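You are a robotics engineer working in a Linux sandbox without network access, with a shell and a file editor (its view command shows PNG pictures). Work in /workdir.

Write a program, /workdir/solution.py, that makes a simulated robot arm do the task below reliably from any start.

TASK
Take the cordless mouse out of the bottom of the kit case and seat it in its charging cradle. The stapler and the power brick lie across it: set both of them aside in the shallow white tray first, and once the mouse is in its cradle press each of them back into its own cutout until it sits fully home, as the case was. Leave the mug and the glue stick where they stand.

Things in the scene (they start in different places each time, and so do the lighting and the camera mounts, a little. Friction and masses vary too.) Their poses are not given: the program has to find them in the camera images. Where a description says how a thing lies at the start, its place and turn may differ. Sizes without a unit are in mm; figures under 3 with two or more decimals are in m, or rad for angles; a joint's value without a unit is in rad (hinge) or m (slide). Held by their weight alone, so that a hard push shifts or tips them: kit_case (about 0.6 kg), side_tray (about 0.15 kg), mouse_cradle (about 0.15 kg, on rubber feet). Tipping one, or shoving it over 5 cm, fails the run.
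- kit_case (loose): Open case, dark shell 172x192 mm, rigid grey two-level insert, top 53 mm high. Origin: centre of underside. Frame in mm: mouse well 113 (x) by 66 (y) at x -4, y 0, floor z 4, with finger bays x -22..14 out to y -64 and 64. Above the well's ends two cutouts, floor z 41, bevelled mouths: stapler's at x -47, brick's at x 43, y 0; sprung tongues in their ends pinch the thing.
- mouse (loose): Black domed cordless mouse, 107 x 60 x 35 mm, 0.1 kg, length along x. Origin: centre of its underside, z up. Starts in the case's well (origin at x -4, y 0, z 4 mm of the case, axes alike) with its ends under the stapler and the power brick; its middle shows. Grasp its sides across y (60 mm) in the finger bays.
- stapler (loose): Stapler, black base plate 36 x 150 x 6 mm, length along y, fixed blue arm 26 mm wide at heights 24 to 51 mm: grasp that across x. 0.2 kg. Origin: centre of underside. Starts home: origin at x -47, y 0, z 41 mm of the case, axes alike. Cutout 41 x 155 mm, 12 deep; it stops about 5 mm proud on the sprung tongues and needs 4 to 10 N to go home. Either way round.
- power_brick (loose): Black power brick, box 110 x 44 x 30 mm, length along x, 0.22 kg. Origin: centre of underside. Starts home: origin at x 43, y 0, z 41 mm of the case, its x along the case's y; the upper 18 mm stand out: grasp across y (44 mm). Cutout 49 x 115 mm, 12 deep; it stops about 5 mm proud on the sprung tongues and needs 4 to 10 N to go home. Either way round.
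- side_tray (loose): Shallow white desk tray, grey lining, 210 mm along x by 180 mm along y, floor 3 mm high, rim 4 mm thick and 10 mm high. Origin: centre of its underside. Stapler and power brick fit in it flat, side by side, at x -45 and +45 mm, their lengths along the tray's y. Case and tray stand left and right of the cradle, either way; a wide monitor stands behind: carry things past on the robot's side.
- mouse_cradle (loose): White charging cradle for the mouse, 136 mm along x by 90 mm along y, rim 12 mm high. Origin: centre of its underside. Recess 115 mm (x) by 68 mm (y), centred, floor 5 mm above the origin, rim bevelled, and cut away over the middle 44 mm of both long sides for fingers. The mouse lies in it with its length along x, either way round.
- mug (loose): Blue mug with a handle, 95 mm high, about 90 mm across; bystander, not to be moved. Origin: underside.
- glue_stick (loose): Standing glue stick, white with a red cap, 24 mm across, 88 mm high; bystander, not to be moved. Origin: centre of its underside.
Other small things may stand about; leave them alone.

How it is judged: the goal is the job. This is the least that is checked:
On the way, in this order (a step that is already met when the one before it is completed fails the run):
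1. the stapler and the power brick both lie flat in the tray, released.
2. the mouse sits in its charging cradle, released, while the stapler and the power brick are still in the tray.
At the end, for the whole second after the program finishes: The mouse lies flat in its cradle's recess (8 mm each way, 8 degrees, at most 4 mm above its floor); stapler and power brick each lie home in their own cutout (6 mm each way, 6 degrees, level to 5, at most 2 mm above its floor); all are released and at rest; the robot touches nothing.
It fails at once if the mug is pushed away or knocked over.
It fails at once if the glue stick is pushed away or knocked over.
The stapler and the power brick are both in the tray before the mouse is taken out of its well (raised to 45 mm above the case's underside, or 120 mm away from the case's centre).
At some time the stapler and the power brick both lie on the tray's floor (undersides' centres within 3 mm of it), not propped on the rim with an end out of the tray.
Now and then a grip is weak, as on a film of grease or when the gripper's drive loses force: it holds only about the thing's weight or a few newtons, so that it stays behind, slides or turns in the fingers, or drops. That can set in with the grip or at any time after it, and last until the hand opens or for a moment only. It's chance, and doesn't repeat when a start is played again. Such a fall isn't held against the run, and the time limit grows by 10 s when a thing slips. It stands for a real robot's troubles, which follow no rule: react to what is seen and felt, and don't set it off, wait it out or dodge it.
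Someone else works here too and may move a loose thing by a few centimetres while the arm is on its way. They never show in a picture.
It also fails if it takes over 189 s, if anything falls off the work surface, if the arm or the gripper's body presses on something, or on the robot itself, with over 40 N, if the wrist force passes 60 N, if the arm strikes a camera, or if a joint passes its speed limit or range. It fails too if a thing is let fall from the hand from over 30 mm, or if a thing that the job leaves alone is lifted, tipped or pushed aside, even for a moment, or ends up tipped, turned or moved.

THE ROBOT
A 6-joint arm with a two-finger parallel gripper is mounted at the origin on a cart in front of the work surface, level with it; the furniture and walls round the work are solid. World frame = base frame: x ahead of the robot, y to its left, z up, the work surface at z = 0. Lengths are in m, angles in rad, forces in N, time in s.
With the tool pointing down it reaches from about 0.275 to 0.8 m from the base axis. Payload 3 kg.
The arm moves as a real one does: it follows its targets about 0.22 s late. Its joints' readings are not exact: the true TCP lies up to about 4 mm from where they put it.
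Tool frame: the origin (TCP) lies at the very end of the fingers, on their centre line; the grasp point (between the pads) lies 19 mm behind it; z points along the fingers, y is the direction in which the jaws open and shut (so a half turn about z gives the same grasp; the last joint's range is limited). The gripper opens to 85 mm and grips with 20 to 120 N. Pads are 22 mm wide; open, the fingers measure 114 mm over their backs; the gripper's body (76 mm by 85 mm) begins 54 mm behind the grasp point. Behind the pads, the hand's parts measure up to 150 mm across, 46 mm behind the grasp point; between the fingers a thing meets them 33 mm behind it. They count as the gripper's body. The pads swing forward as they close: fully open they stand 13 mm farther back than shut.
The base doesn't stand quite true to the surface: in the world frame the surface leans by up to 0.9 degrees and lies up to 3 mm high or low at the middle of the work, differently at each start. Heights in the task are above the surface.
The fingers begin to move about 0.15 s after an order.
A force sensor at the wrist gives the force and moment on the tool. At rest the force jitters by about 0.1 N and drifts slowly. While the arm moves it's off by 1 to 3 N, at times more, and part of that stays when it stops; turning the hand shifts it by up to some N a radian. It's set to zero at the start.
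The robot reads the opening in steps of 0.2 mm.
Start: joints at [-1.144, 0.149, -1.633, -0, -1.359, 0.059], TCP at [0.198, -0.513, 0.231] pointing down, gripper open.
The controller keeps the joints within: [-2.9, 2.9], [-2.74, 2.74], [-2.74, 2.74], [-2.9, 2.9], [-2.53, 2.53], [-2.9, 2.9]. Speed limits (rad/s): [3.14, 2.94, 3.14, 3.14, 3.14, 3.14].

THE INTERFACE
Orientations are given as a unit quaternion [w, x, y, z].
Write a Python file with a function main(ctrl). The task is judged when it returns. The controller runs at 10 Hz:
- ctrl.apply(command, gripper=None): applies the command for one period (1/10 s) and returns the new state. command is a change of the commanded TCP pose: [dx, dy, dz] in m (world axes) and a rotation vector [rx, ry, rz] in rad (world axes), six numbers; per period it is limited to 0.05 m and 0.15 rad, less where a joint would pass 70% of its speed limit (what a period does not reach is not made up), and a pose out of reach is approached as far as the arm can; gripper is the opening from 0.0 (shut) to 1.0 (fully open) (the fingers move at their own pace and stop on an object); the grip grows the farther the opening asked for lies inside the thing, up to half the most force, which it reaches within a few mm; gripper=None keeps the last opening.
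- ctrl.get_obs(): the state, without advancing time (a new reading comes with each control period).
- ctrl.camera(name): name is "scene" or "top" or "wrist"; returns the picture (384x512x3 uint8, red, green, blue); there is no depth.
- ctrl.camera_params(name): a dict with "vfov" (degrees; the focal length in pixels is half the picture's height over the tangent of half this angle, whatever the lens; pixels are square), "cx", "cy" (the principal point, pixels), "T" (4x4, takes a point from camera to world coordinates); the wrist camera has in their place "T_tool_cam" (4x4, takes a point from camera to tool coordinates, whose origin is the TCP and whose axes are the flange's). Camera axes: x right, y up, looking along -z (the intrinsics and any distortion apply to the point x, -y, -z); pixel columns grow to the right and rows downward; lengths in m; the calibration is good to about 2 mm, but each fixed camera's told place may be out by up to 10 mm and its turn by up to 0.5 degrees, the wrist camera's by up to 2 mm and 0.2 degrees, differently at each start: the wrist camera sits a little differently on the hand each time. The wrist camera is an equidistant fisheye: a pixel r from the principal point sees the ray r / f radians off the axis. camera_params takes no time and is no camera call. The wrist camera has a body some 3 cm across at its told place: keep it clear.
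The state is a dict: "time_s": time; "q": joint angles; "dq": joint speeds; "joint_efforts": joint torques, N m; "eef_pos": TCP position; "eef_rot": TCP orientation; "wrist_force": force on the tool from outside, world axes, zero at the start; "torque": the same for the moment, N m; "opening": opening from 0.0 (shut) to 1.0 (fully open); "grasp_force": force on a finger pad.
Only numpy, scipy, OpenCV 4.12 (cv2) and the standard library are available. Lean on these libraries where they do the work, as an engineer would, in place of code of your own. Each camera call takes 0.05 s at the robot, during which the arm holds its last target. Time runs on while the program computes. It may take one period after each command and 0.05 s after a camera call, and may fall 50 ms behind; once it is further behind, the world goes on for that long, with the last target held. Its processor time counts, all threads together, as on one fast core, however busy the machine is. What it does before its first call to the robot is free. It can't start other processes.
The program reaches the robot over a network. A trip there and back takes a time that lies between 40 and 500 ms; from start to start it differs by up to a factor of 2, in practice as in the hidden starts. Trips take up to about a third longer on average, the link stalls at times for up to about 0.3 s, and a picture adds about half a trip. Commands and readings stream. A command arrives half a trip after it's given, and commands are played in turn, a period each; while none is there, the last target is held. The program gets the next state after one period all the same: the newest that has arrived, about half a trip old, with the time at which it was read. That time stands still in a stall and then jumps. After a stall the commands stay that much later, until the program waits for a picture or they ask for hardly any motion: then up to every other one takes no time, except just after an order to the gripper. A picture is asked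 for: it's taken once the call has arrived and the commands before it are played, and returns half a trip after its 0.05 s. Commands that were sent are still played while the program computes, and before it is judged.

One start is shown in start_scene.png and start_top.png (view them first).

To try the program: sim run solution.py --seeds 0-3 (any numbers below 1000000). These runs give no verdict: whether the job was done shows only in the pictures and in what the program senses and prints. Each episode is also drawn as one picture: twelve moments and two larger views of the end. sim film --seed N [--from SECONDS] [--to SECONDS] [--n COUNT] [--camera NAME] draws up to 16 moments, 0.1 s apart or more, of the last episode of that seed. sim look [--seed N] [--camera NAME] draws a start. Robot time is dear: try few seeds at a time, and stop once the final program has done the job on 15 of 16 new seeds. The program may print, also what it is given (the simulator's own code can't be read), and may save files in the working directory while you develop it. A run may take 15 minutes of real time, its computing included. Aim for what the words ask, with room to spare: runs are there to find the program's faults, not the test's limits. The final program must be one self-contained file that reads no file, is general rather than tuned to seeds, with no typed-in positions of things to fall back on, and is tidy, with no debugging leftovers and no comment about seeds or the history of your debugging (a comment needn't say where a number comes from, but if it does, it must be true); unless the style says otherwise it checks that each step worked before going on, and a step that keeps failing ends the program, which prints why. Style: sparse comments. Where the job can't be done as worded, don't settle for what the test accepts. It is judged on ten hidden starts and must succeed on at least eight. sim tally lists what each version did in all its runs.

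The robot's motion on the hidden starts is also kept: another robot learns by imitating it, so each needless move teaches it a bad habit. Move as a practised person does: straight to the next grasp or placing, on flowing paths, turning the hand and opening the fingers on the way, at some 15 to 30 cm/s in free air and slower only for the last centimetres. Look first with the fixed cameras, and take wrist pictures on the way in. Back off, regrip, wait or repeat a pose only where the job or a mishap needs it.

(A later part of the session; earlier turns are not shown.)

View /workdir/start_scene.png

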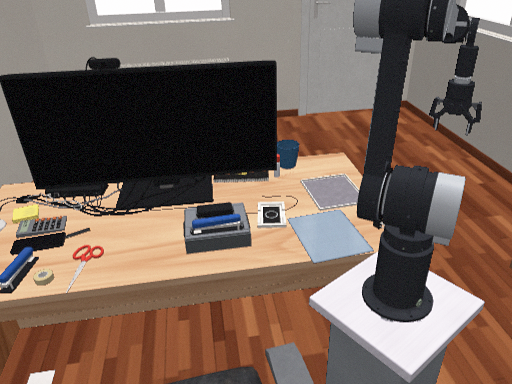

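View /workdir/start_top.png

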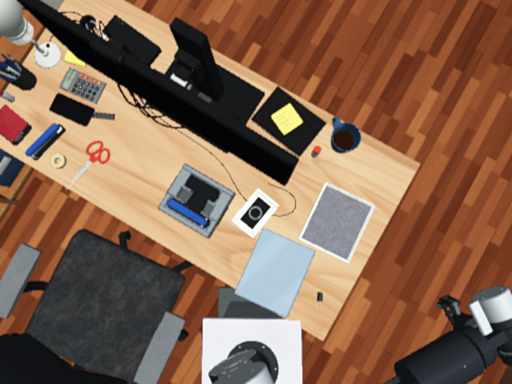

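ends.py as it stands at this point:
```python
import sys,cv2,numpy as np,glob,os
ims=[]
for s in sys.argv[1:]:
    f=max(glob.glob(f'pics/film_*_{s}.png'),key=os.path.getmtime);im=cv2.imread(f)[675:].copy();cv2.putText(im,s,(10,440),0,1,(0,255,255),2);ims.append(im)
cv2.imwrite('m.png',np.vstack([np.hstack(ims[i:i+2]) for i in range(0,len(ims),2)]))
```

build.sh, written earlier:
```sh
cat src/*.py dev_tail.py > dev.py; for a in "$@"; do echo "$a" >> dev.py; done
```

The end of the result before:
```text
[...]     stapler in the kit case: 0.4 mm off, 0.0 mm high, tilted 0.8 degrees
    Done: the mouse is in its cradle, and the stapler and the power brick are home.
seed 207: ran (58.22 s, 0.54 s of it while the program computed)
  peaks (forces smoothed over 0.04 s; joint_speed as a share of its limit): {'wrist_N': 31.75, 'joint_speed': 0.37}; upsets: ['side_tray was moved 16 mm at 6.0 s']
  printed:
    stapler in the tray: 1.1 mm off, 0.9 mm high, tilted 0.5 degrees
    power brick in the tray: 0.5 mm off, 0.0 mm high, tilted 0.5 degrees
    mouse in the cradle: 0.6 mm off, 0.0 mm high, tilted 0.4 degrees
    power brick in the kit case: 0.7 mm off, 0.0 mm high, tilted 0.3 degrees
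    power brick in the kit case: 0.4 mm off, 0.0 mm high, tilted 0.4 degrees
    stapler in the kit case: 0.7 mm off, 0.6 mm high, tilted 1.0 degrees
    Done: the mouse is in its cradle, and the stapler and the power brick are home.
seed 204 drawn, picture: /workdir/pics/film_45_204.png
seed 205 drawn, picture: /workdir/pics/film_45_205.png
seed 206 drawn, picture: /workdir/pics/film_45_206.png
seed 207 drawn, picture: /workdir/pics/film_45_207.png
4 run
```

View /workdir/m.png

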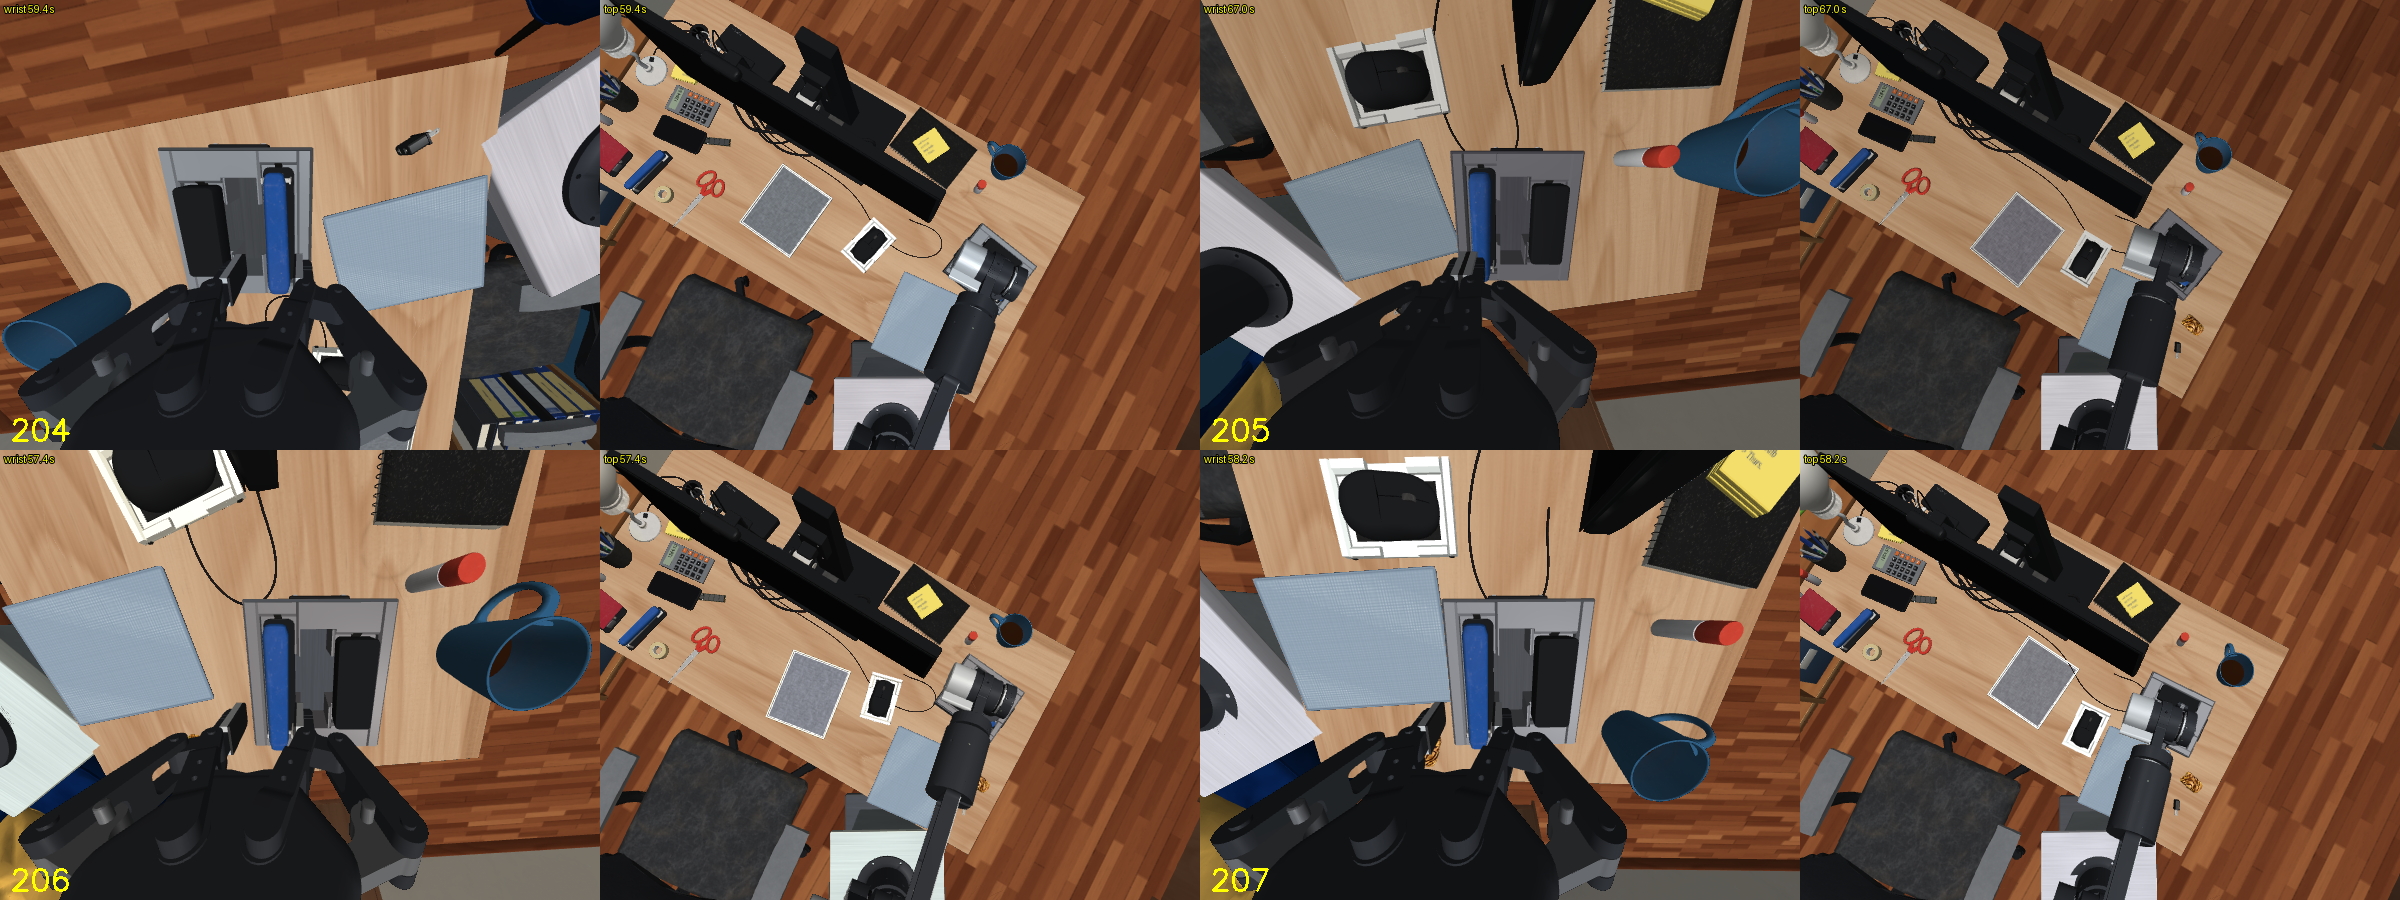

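```bash
cd /workdir; sim film --seed 205 --from 24 --to 33 --n 16 --camera wrist; cp $(ls -t pics/part_*_205.png | head -1) m.png; sh build.sh VERBOSE=True; sim run dev.py --seeds 205 2>&1 | grep -v ' grip ' | awk '($1+0>50) || ($1+0>1 && $1+0<4.5) || /seed|peaks|Done|mouse|run_/'
```

View /workdir/m.png

```text
picture: /workdir/pics/part_5_205.png
seed 205: ran (62.77 s, 0.51 s of it while the program computed)
  peaks (forces smoothed over 0.04 s; joint_speed as a share of its limit): {'wrist_N': 30.96, 'joint_speed': 0.39}; upsets: ['side_tray was moved 21 mm at 7.1 s']
    3.0 p2 holder kit case [476.8 -217.1 -2.4 | -40.3 0.1 0.1] q0.84 d [-2.1 -1.4 -2.4 | 0.0 0.1 0.1]
    3.0 p2 home stapler [440.9 -186.7 38.9 | -130.2 0.4 0.6] q0.94 d [-0.1 -0.1 0.3 | 0.1 0.3 0.7]
    25.1 p10 home mouse [476.6 -213.3 2.8 | -40.1 0.1 -0.1] q0.95 d [-0.2 0.3 -0.3 | 0.2 0.1 -0.1]
    27.2 grasp mouse 56.6 0.9626616713649128 [-0.329  0.396  1.57 ] [ 0.223 -0.29   1.001]
    29.9 p11 held mouse [468.4 32.4 51.7 | -31.4 -0.1 0.1] q0.70 d [-0.3 0.8 -0.1 | 0.3 -0.0 -0.0]
    29.9 p11 heldsearch mouse [468.4 32.4 51.7 | -31.4 -0.1 0.1] q0.82 d [-0.3 0.8 -0.1 | 0.3 -0.0 -0.0]
    32.2 p12 thing mouse [471.9 33.2 5.6 | -31.8 0.3 -0.1] q0.86 d [0.7 0.2 -0.7 | -0.5 0.3 -0.1]
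    mouse in the cradle: 0.7 mm off, 0.0 mm high, tilted 0.3 degrees
    32.2 seat mouse [ 0.673  0.193  0.    -0.503  0.325] 
    51.5 p20 holder kit case [477.7 -214.4 -1.7 | -40.6 0.1 0.2] q0.85 d [0.3 -0.6 0.6 | -0.0 0.1 0.1]
    51.5 p20 held stapler [441.6 -182.8 86.2 | -130.5 -0.5 -0.0] q0.91 d [-0.1 -0.8 0.0 | 0.1 -0.5 -0.0]
    51.5 release [ 0.442 -0.185  0.058  0.86   0.011] 0.0 0.0 w 22.4 f 59
    53.2 press 3.0 10.5 [ 0.6 -0.1  0. ] 58.8
    53.3 press 2.8 9.1 [ 0.6 -0.3 -0.1] 58.8
    53.4 press 2.6 7.7 [0.7 0.6 1.8] 59.0
    53.5 press 2.4 6.0 [1.2 1.8 4.7] 59.3
    53.6 press 2.2 4.9 [1.4 2.6 6.9] 59.6
    53.7 press 2.0 4.3 [1.8 2.6 8.5] 59.8
    53.8 press 1.6 3.9 [1.7 3.3 9.1] 59.9
    53.9 press 1.2 3.6 [1.9 2.6 8.3] 59.7
    54.0 press 0.9 3.3 [ 1.7  2.8 10. ] 59.9
    54.1 press 0.6 2.8 [ 1.6 -0.3 -0.5] 58.8
    54.2 press 0.1 1.9 [ 2.2 -0.5  2.9] 59.3
    54.3 press -0.8 1.6 [ 2.2 -0.3  3.1] 59.3
    54.4 press -1.1 1.4 [2.4 0.3 4.1] 59.4
    54.5 press -1.3 1.3 [-1.1  2.7 17.2] 61.1
    54.6 press -1.5 1.3 [-1.8  3.4 23.7] 62.0
    54.7 gap 1.3
    55.0 p21 holder kit case [477.4 -214.2 -1.7 | -40.5 -0.0 0.1] q0.83 d [-0.3 0.0 0.1 | 0.2 -0.1 -0.0]
    55.0 p21 thing stapler [442.3 -184.2 41.9 | -130.4 -0.5 -0.1] q0.90 d [-0.1 0.9 2.6 | 0.1 -0.6 -0.1]
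    55.0 seat stapler [-0.122  0.855  2.623  0.069  0.635] 3.4
    56.3 p22 holder kit case [477.5 -214.6 -1.5 | -40.5 0.1 0.2] q0.82 d [0.3 -0.3 0.2 | 0.0 0.1 0.1]
    56.3 p22 thing stapler [441.9 -184.5 40.7 | -130.5 -0.5 -0.2] q0.96 d [0.1 -0.6 -1.5 | -0.2 -0.1 -0.1]
    57.3 press 5.0 13.5 [0.2 0.1 0.5] 0.0
    57.4 press 4.8 10.6 [ 0.8 -0.1  1. ] 0.0
    57.5 press 4.6 8.3 [ 0.1 -0.4  0.3] 0.0
    57.6 press 4.4 6.9 [ 0.5 -0.7  0.1] 0.0
    57.7 press 4.2 6.0 [ 0.2 -0.1  0.4] 0.0
    57.8 press 3.3 5.6 [-0.  -0.2  0.5] 0.0
    57.9 press 2.9 5.3 [-0.2 -0.2  0.6] 0.0
    58.0 press 2.6 4.8 [-0.2  0.3  0.3] 0.0
    58.1 press 2.1 4.4 [ 0.1 -0.   0.6] 0.0
    58.1 press 1.7 4.4 [ 0.1 -0.   0.6] 0.0
    58.3 press 1.5 3.3 [ 0.2 -0.3  0.3] 0.0
    58.4 press 0.6 3.0 [0.1 0.1 0.4] 0.0
    58.5 press 0.3 2.7 [-0.1 -0.4  0.7] 0.0
    58.6 press 0.0 2.2 [-0.2 -0.1  0.4] 0.0
    58.7 press -0.5 1.6 [-0.  -0.3  0.2] 0.0
    58.8 press -1.1 1.1 [-0.1 -0.2  0.2] 0.0
    58.9 press -1.6 0.7 [-0.  -0.1  0.2] 0.0
    59.0 press -2.0 0.2 [-0.1 -0.3  0.6] 0.0
    59.1 press -2.5 -0.4 [ 0.2 -0.1  0.2] 0.0
    59.2 press -3.1 -0.8 [-0.  -0.3  0.2] 0.0
    59.3 press -3.5 -1.3 [-0.1 -0.5  0.2] 0.0
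    59.4 press -4.0 -1.8 [-0.  -0.2  0.5] 0.0
    59.5 press -4.5 -2.2 [-1.1  0.3  6.3] 3.0
    59.6 press -4.9 -2.2 [-2.   0.9 10.8] 5.2
    59.7 press -5.1 -2.3 [-3.3  1.3 16.5] 8.1
    59.8 press -5.3 -2.4 [-4.4  1.7 22.1] 10.8
    59.9 press -5.5 -2.4 [-5.3  2.4 25.8] 12.7
    59.9 pushgap -2.4
    60.3 p23 holder kit case [477.3 -214.4 -1.8 | -40.5 0.0 0.1] q0.80 d [-0.3 0.1 -0.2 | -0.1 -0.0 -0.1]
    60.3 p23 thing stapler [442.0 -184.3 41.8 | -130.6 -0.0 -0.1] q0.94 d [-0.0 0.3 2.6 | 0.0 0.5 0.1]
    60.3 seat stapler [-0.02   0.62   2.566 -0.043  0.15 ] 2.8
    Done: the mouse is in its cradle, and the stapler and the power brick are home.
    d/run_5a487490.pkl
seed 205 drawn, picture: /workdir/pics/film_46_205.png
```

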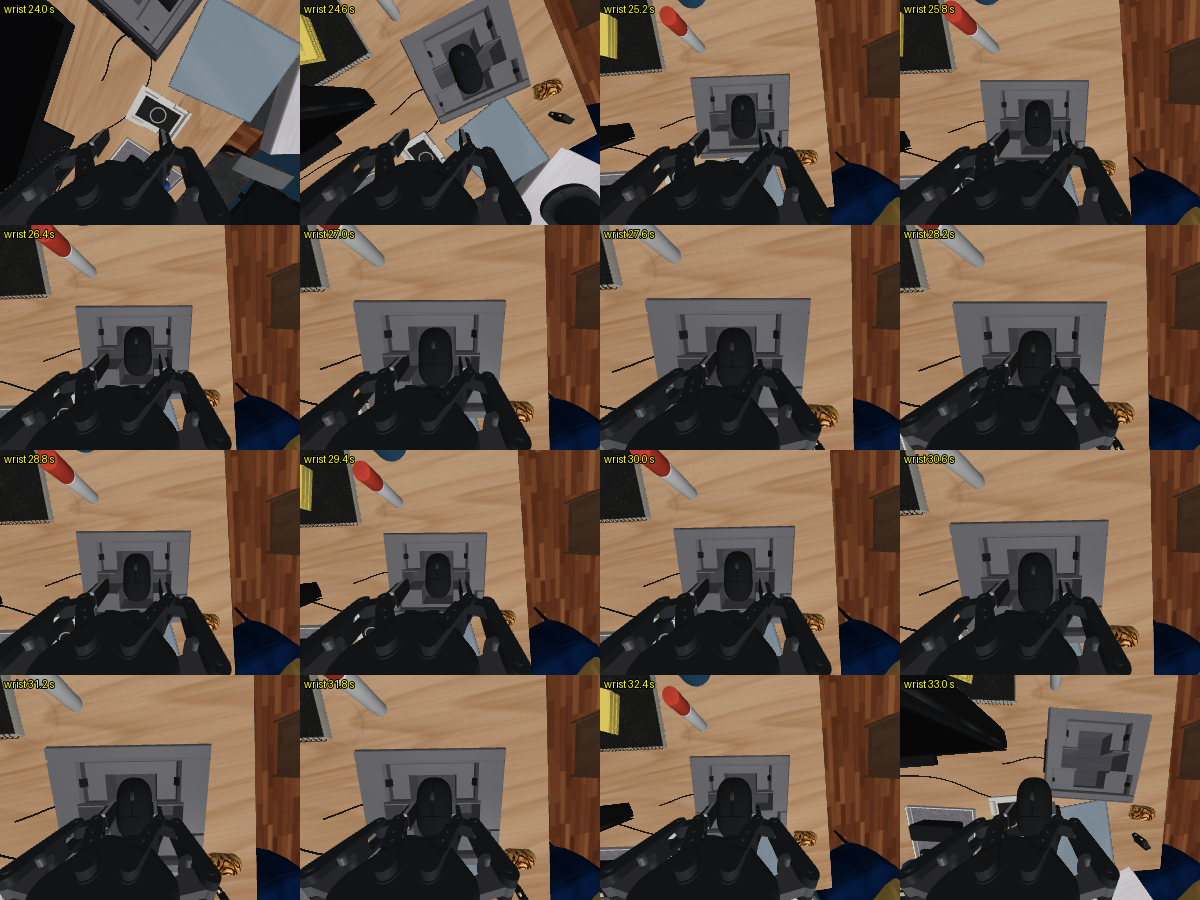

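```bash
cd /workdir; md5sum solution.py; sim run solution.py --seeds 208-211; python3 ends.py 208 209 210 211
```

View /workdir/m.png

```text
e0e69839eecc2f3b469e2cfeb5a7ff02  solution.py
seed 208: ran (60.98 s, 0.42 s of it while the program computed)
  peaks (forces smoothed over 0.04 s; joint_speed as a share of its limit): {'wrist_N': 32.2, 'joint_speed': 0.35}
  printed:
    stapler in the tray: 0.3 mm off, 0.0 mm high, tilted 0.4 degrees
    power brick in the tray: 0.6 mm off, 0.3 mm high, tilted 0.1 degrees
    mouse in the cradle: 0.8 mm off, 0.0 mm high, tilted 0.2 degrees
    power brick in the kit case: 0.2 mm off, 1.2 mm high, tilted 0.4 degrees
    stapler in the kit case: 0.2 mm off, 1.5 mm high, tilted 0.5 degrees
    Done: the mouse is in its cradle, and the stapler and the power brick are home.
seed 209: ran (75.89 s, 0.62 s of it while the program computed)
  peaks (forces smoothed over 0.04 s; joint_speed as a share of its limit): {'wrist_N': 31.27, 'joint_speed': 0.32}
  printed:
    stapler in the tray: 1.0 mm off, 0.2 mm high, tilted 0.7 degrees
    power brick in the tray: 0.7 mm off, 3.7 mm high, tilted 0.5 degrees
    mouse in the cradle: 0.6 mm off, 0.0 mm high, tilted 0.8 degrees
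    power brick in the kit case: 0.5 mm off, 3.0 mm high, tilted 2.1 degrees
    power brick in the kit case: 0.1 mm off, 0.0 mm high, tilted 1.4 degrees
    stapler in the kit case: 0.7 mm off, 1.2 mm high, tilted 0.8 degrees
    Done: the mouse is in its cradle, and the stapler and the power brick are home.
seed 210: ran (70.18 s, 0.63 s of it while the program computed)
  peaks (forces smoothed over 0.04 s; joint_speed as a share of its limit): {'wrist_N': 27.11, 'joint_speed': 0.41}; upsets: ['side_tray was moved 23 mm at 9.5 s']
  printed:
    stapler in the tray: 0.7 mm off, 0.0 mm high, tilted 0.3 degrees
    power brick: it slipped out of the fingers
    power brick in the tray: 1.3 mm off, 0.5 mm high, tilted 0.1 degrees
    mouse in the cradle: 0.5 mm off, 0.0 mm high, tilted 0.5 degrees
    power brick in the kit case: 0.1 mm off, 1.0 mm high, tilted 0.2 degrees
    stapler: it slipped out of the fingers
    stapler in the kit case: 0.5 mm off, 0.2 mm high, tilted 1.2 degrees
    Done: the mouse is in its cradle, and the stapler and the power brick are home.
seed 211: ran (55.78 s, 0.57 s of it while the program computed)
  peaks (forces smoothed over 0.04 s; joint_speed as a share of its limit): {'wrist_N': 33.23, 'joint_speed': 0.37}; upsets: ['side_tray was moved 22 mm at 6.8 s']
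  printed:
    stapler in the tray: 0.8 mm off, 0.7 mm high, tilted 0.3 degrees
    power brick in the tray: 0.8 mm off, 0.4 mm high, tilted 0.2 degrees
    mouse in the cradle: 1.3 mm off, 0.0 mm high, tilted 0.3 degrees
    power brick in the kit case: 0.6 mm off, 0.7 mm high, tilted 0.3 degrees
    stapler in the kit case: 0.4 mm off, 2.3 mm high, tilted 0.3 degrees
    Done: the mouse is in its cradle, and the stapler and the power brick are home.
seed 208 drawn, picture: /workdir/pics/film_50_208.png
seed 209 drawn, picture: /workdir/pics/film_50_209.png
seed 210 drawn, picture: /workdir/pics/film_50_210.png
seed 211 drawn, picture: /workdir/pics/film_50_211.png
4 run
```

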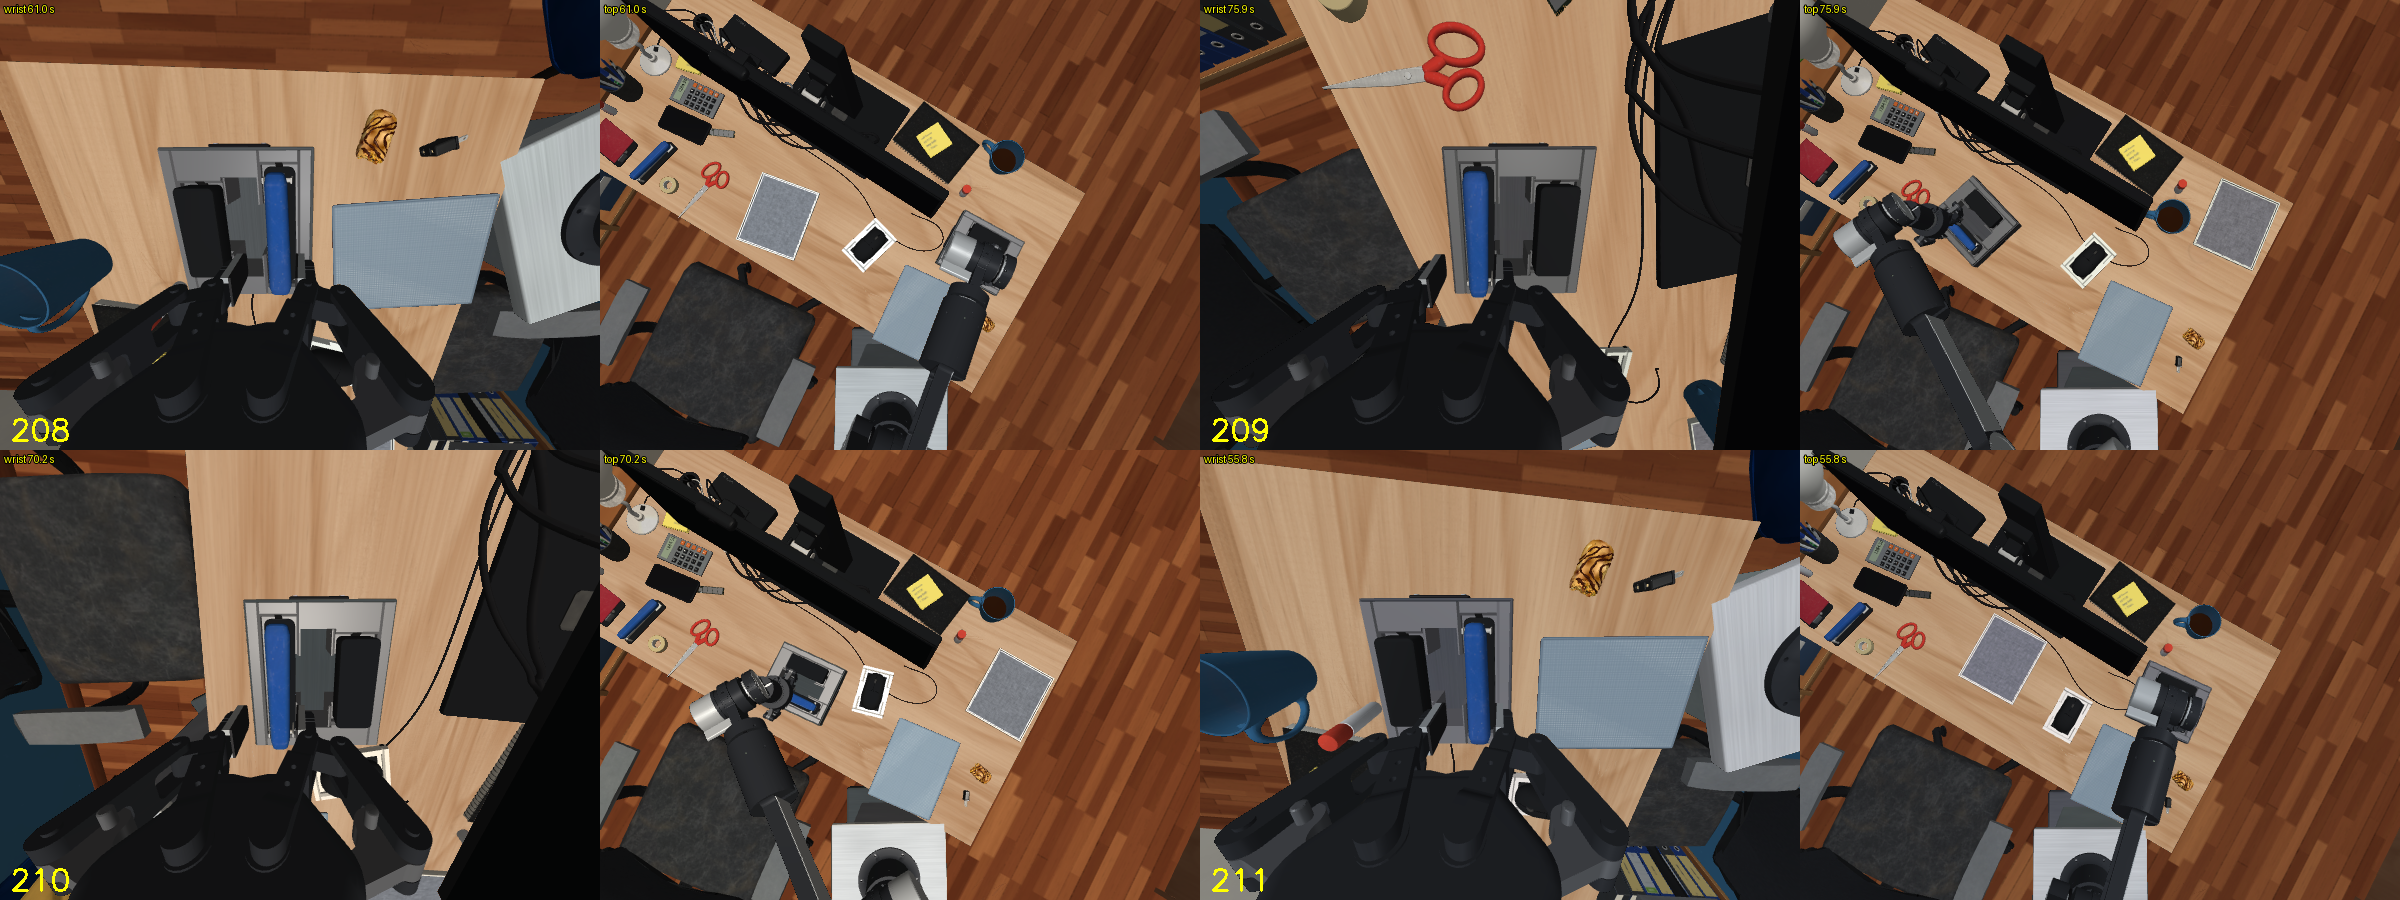

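```bash
cd /workdir; sim film --seed 209 --from 22 --to 27.5 --n 8 --camera wrist; sim film --seed 210 --from 16 --to 21 --n 8 --camera wrist;  sim film --seed 210 --from 55 --to 62 --n 8 --camera wrist; python3 - <<'E'
import cv2,glob,os,numpy as np
f=sorted(glob.glob('pics/part_*.png'),key=os.path.getmtime)[-3:];cv2.imwrite('m.png',np.vstack([cv2.imread(x) for x in f]))
E
```

View /workdir/m.png

```text
picture: /workdir/pics/part_6_209.png
picture: /workdir/pics/part_7_210.png
picture: /workdir/pics/part_8_210.png
```

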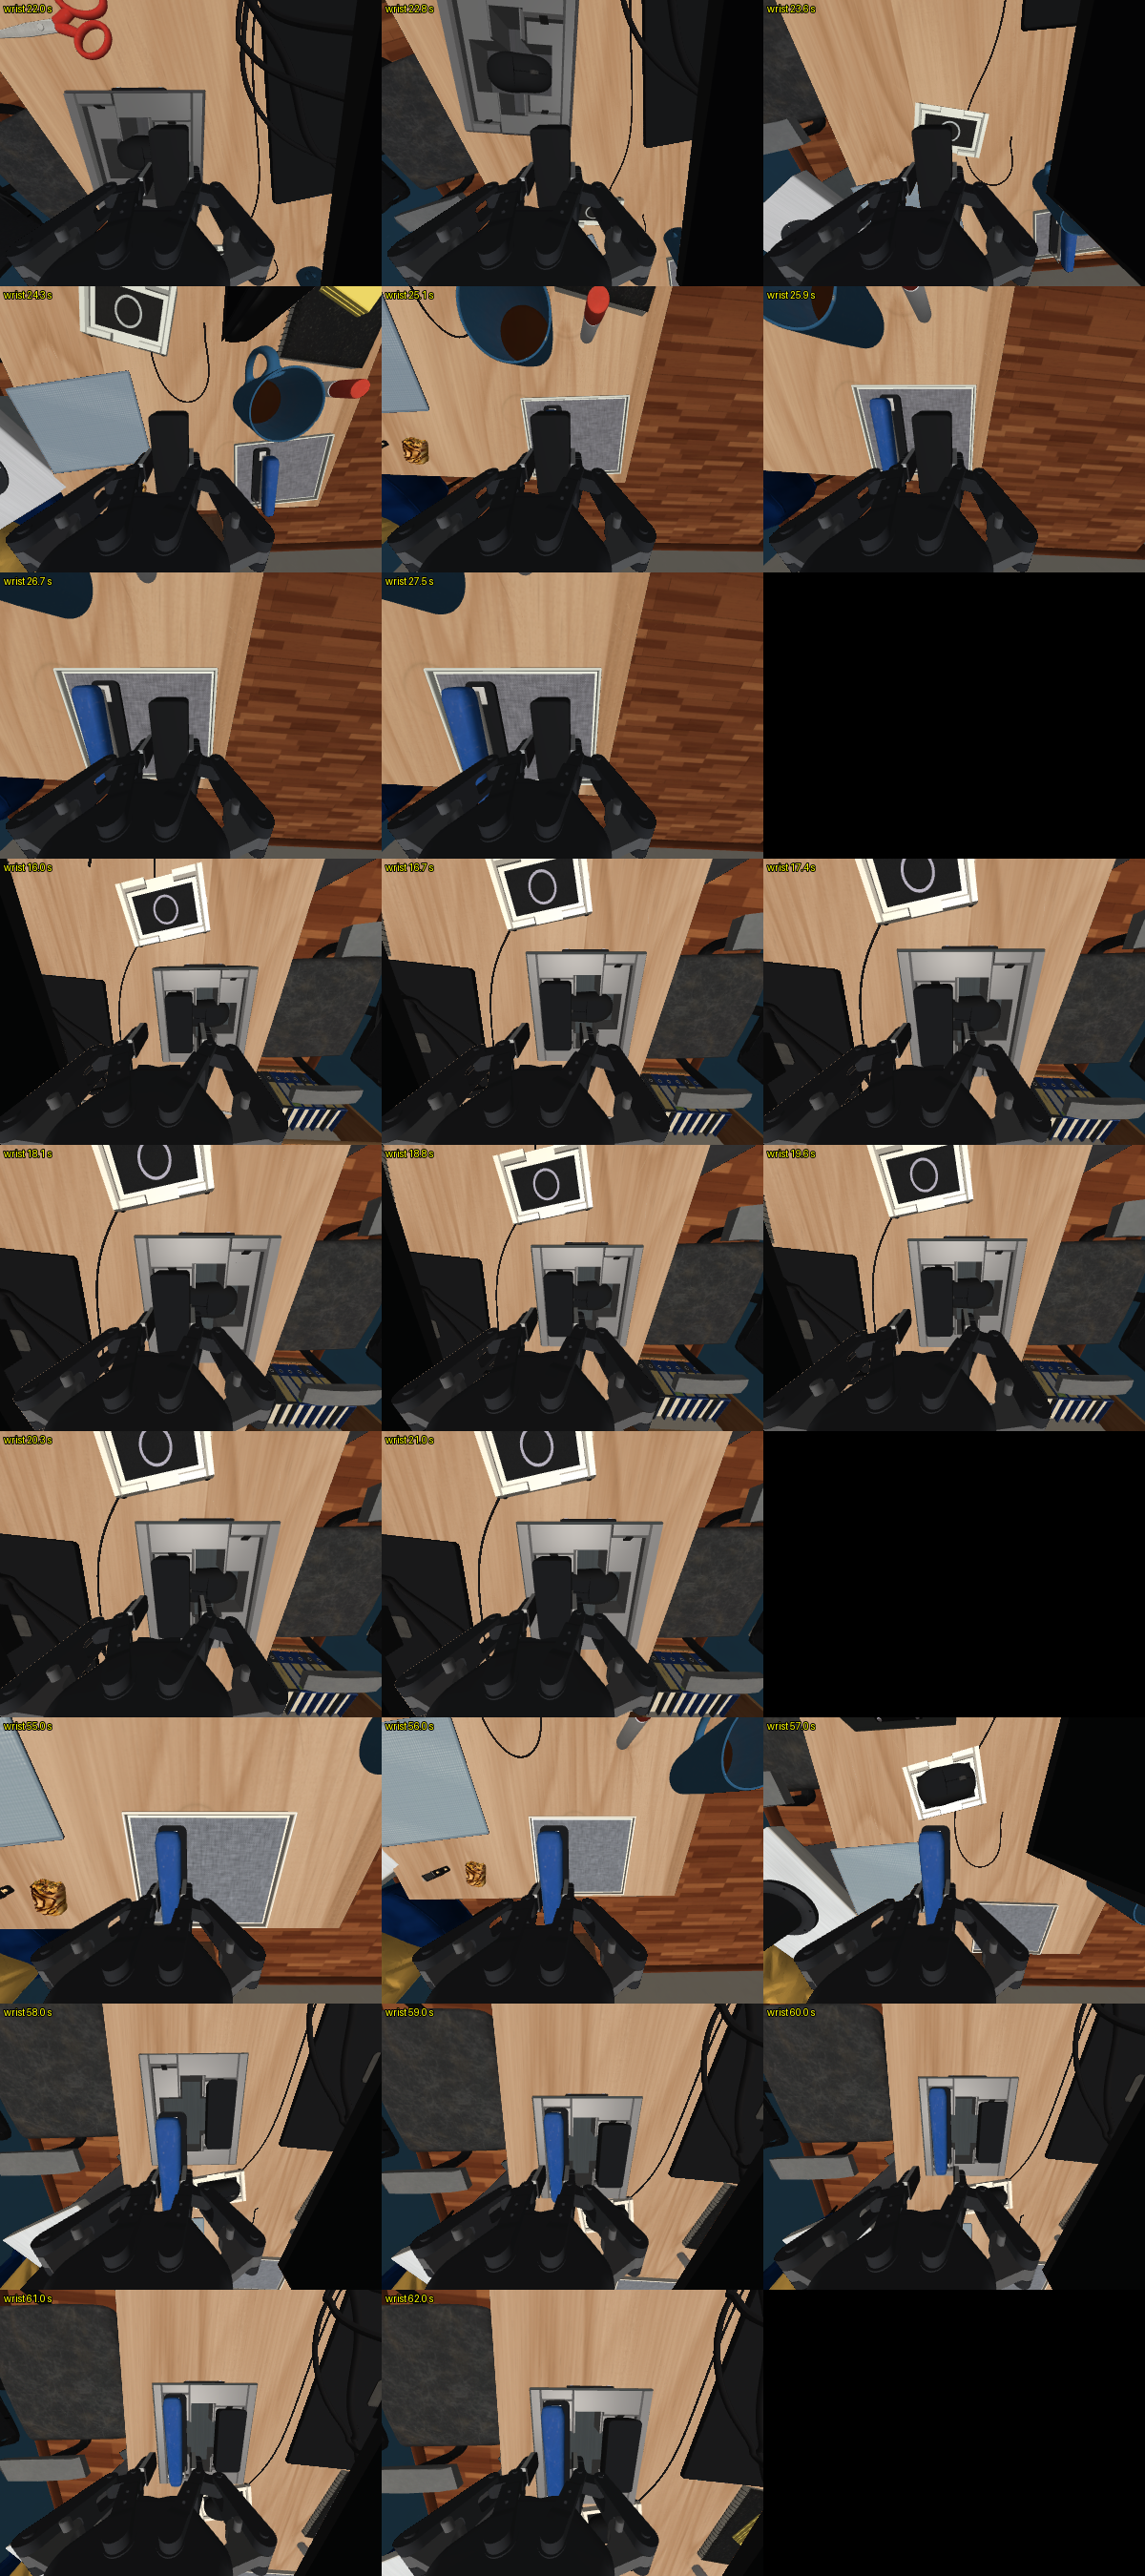

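```bash
cd /workdir; sim run solution.py --seeds 212-215; python3 ends.py 212 213 214 215
```

View /workdir/m.png

```text
seed 212: ran (58.15 s, 0.51 s of it while the program computed)
  peaks (forces smoothed over 0.04 s; joint_speed as a share of its limit): {'wrist_N': 27.88, 'joint_speed': 0.27}
  printed:
    stapler in the tray: 0.3 mm off, 0.0 mm high, tilted 0.6 degrees
    power brick in the tray: 0.3 mm off, 1.1 mm high, tilted 0.1 degrees
    mouse in the cradle: 0.9 mm off, 0.5 mm high, tilted 0.3 degrees
    power brick in the kit case: 0.8 mm off, 1.2 mm high, tilted 0.1 degrees
    stapler in the kit case: 0.9 mm off, 0.0 mm high, tilted 0.6 degrees
    Done: the mouse is in its cradle, and the stapler and the power brick are home.
seed 213: ran (62.54 s, 0.63 s of it while the program computed)
  peaks (forces smoothed over 0.04 s; joint_speed as a share of its limit): {'wrist_N': 24.86, 'joint_speed': 0.39}
  printed:
    stapler in the tray: 0.5 mm off, 0.0 mm high, tilted 0.1 degrees
    power brick in the tray: 0.5 mm off, 0.6 mm high, tilted 0.3 degrees
    mouse in the cradle: 0.5 mm off, 0.0 mm high, tilted 3.9 degrees
    power brick in the kit case: 0.2 mm off, 1.5 mm high, tilted 0.8 degrees
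    stapler in the kit case: 0.5 mm off, 0.4 mm high, tilted 0.9 degrees
    Done: the mouse is in its cradle, and the stapler and the power brick are home.
seed 214: ran (61.36 s, 0.44 s of it while the program computed)
  peaks (forces smoothed over 0.04 s; joint_speed as a share of its limit): {'wrist_N': 29.02, 'joint_speed': 0.37}; upsets: ['side_tray was moved 24 mm at 6.8 s']
  printed:
    stapler in the tray: 1.0 mm off, 0.0 mm high, tilted 0.5 degrees
    power brick in the tray: 0.8 mm off, 0.6 mm high, tilted 0.1 degrees
    mouse in the cradle: 0.5 mm off, 0.0 mm high, tilted 0.4 degrees
    power brick in the kit case: 0.4 mm off, 0.7 mm high, tilted 0.6 degrees
    stapler in the kit case: 0.6 mm off, 0.0 mm high, tilted 0.7 degrees
    Done: the mouse is in its cradle, and the stapler and the power brick are home.
seed 215: ran (62.71 s, 0.42 s of it while the program computed)
  peaks (forces smoothed over 0.04 s; joint_speed as a share of its limit): {'wrist_N': 28.59, 'joint_speed': 0.36}; upsets: ['side_tray was moved 25 mm at 6.9 s']
  printed:
    stapler in the tray: 0.4 mm off, 0.4 mm high, tilted 0.6 degrees
    power brick in the tray: 0.9 mm off, 0.4 mm high, tilted 0.3 degrees
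    mouse in the cradle: 0.7 mm off, 0.0 mm high, tilted 0.3 degrees
    power brick in the kit case: 0.4 mm off, 1.3 mm high, tilted 0.4 degrees
    stapler in the kit case: 0.4 mm off, 2.1 mm high, tilted 0.5 degrees
    Done: the mouse is in its cradle, and the stapler and the power brick are home.
seed 212 drawn, picture: /workdir/pics/film_54_212.png
seed 213 drawn, picture: /workdir/pics/film_54_213.png
seed 214 drawn, picture: /workdir/pics/film_54_214.png
seed 215 drawn, picture: /workdir/pics/film_54_215.png
4 run
```

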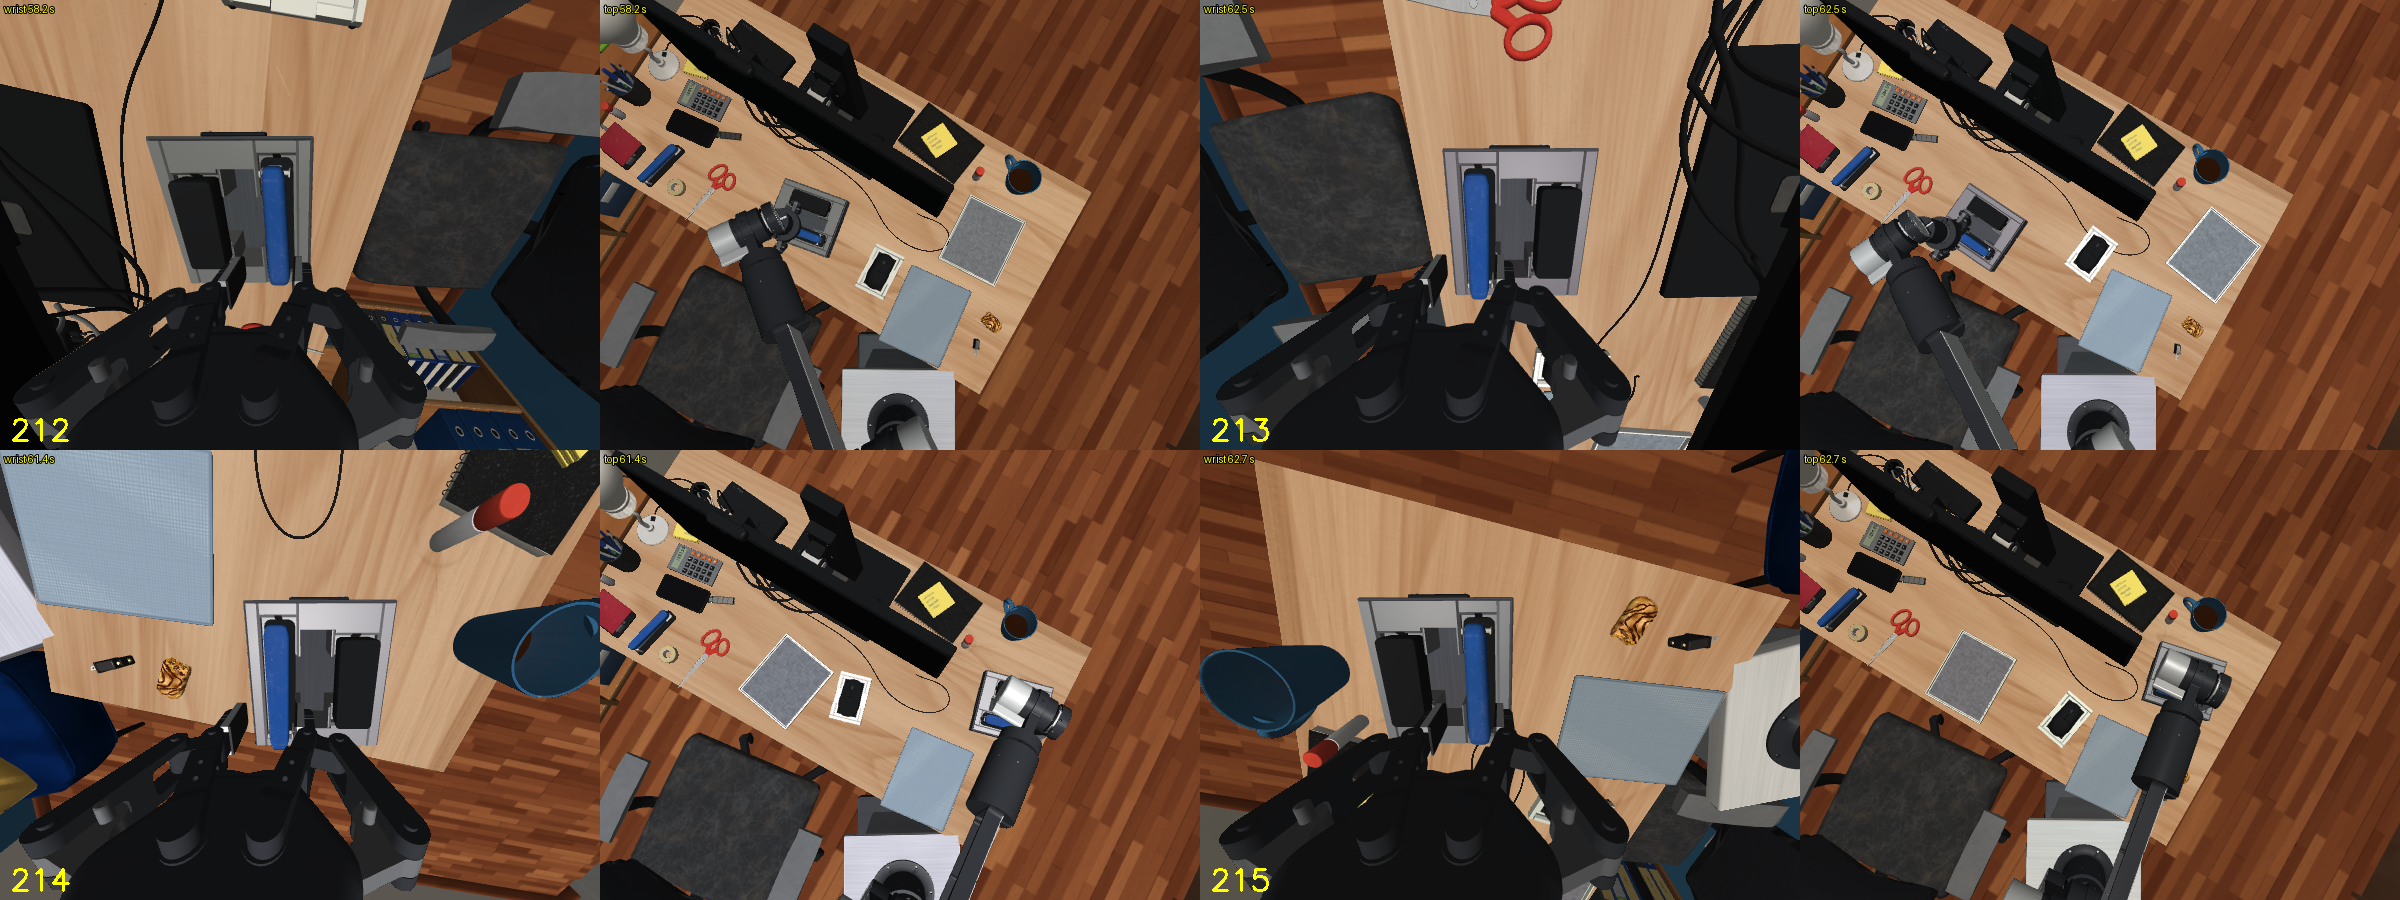

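```bash
cd /workdir; md5sum solution.py; grep -nE "note\(|open\(|pickle|seed|VERBOSE|FAULT" solution.py; python3 -c "import ast;ast.parse(open('solution.py').read());print('ok')"; sim tally | tail -45
```

```text
e0e69839eecc2f3b469e2cfeb5a7ff02  solution.py
ok
versions 1-11: 15 runs
version 12, dev.py: 1 runs, on seeds 35; peak wrist force 37 N, highest fall 0 mm, largest shift of a thing to be left alone 0 mm
version 13, dev.py: 1 runs, on seeds 8; peak wrist force 6 N, highest fall 30 mm, largest shift of a thing to be left alone 0 mm
version 14, dev.py: 1 runs, on seeds 8; peak wrist force 39 N, highest fall 30 mm, largest shift of a thing to be left alone 0 mm
version 15, dev.py: 1 runs, on seeds 8; peak wrist force 33 N, highest fall 30 mm, largest shift of a thing to be left alone 0 mm
version 16, dev.py: 1 runs, on seeds 8; peak wrist force 36 N, highest fall 30 mm, largest shift of a thing to be left alone 0 mm
version 17, solution.py: 4 runs, on seeds 100-103; peak wrist force 37 N, highest fall 0 mm, largest shift of a thing to be left alone 0 mm
version 18, dev.py: 2 runs, on seeds 100-101; peak wrist force 37 N, highest fall 0 mm, largest shift of a thing to be left alone 0 mm
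version 19, solution.py: 8 runs, on seeds 104-111; peak wrist force 47 N, highest fall 2 mm, largest shift of a thing to be left alone 0 mm
version 20, dev.py: 1 runs, on seeds 108; peak wrist force 47 N, highest fall 2 mm, largest shift of a thing to be left alone 0 mm
version 21, dev.py: 2 runs, on seeds 107-108; peak wrist force 39 N, highest fall 2 mm, largest shift of a thing to be left alone 0 mm
version 22, solution.py as it stands: 16 runs, on seeds 200-215; peak wrist force 33 N, highest fall 26 mm, largest shift of a thing to be left alone 0 mm
version 23, dev.py: 1 runs, on seeds 205; peak wrist force 31 N, highest fall 0 mm, largest shift of a thing to be left alone 0 mm
```

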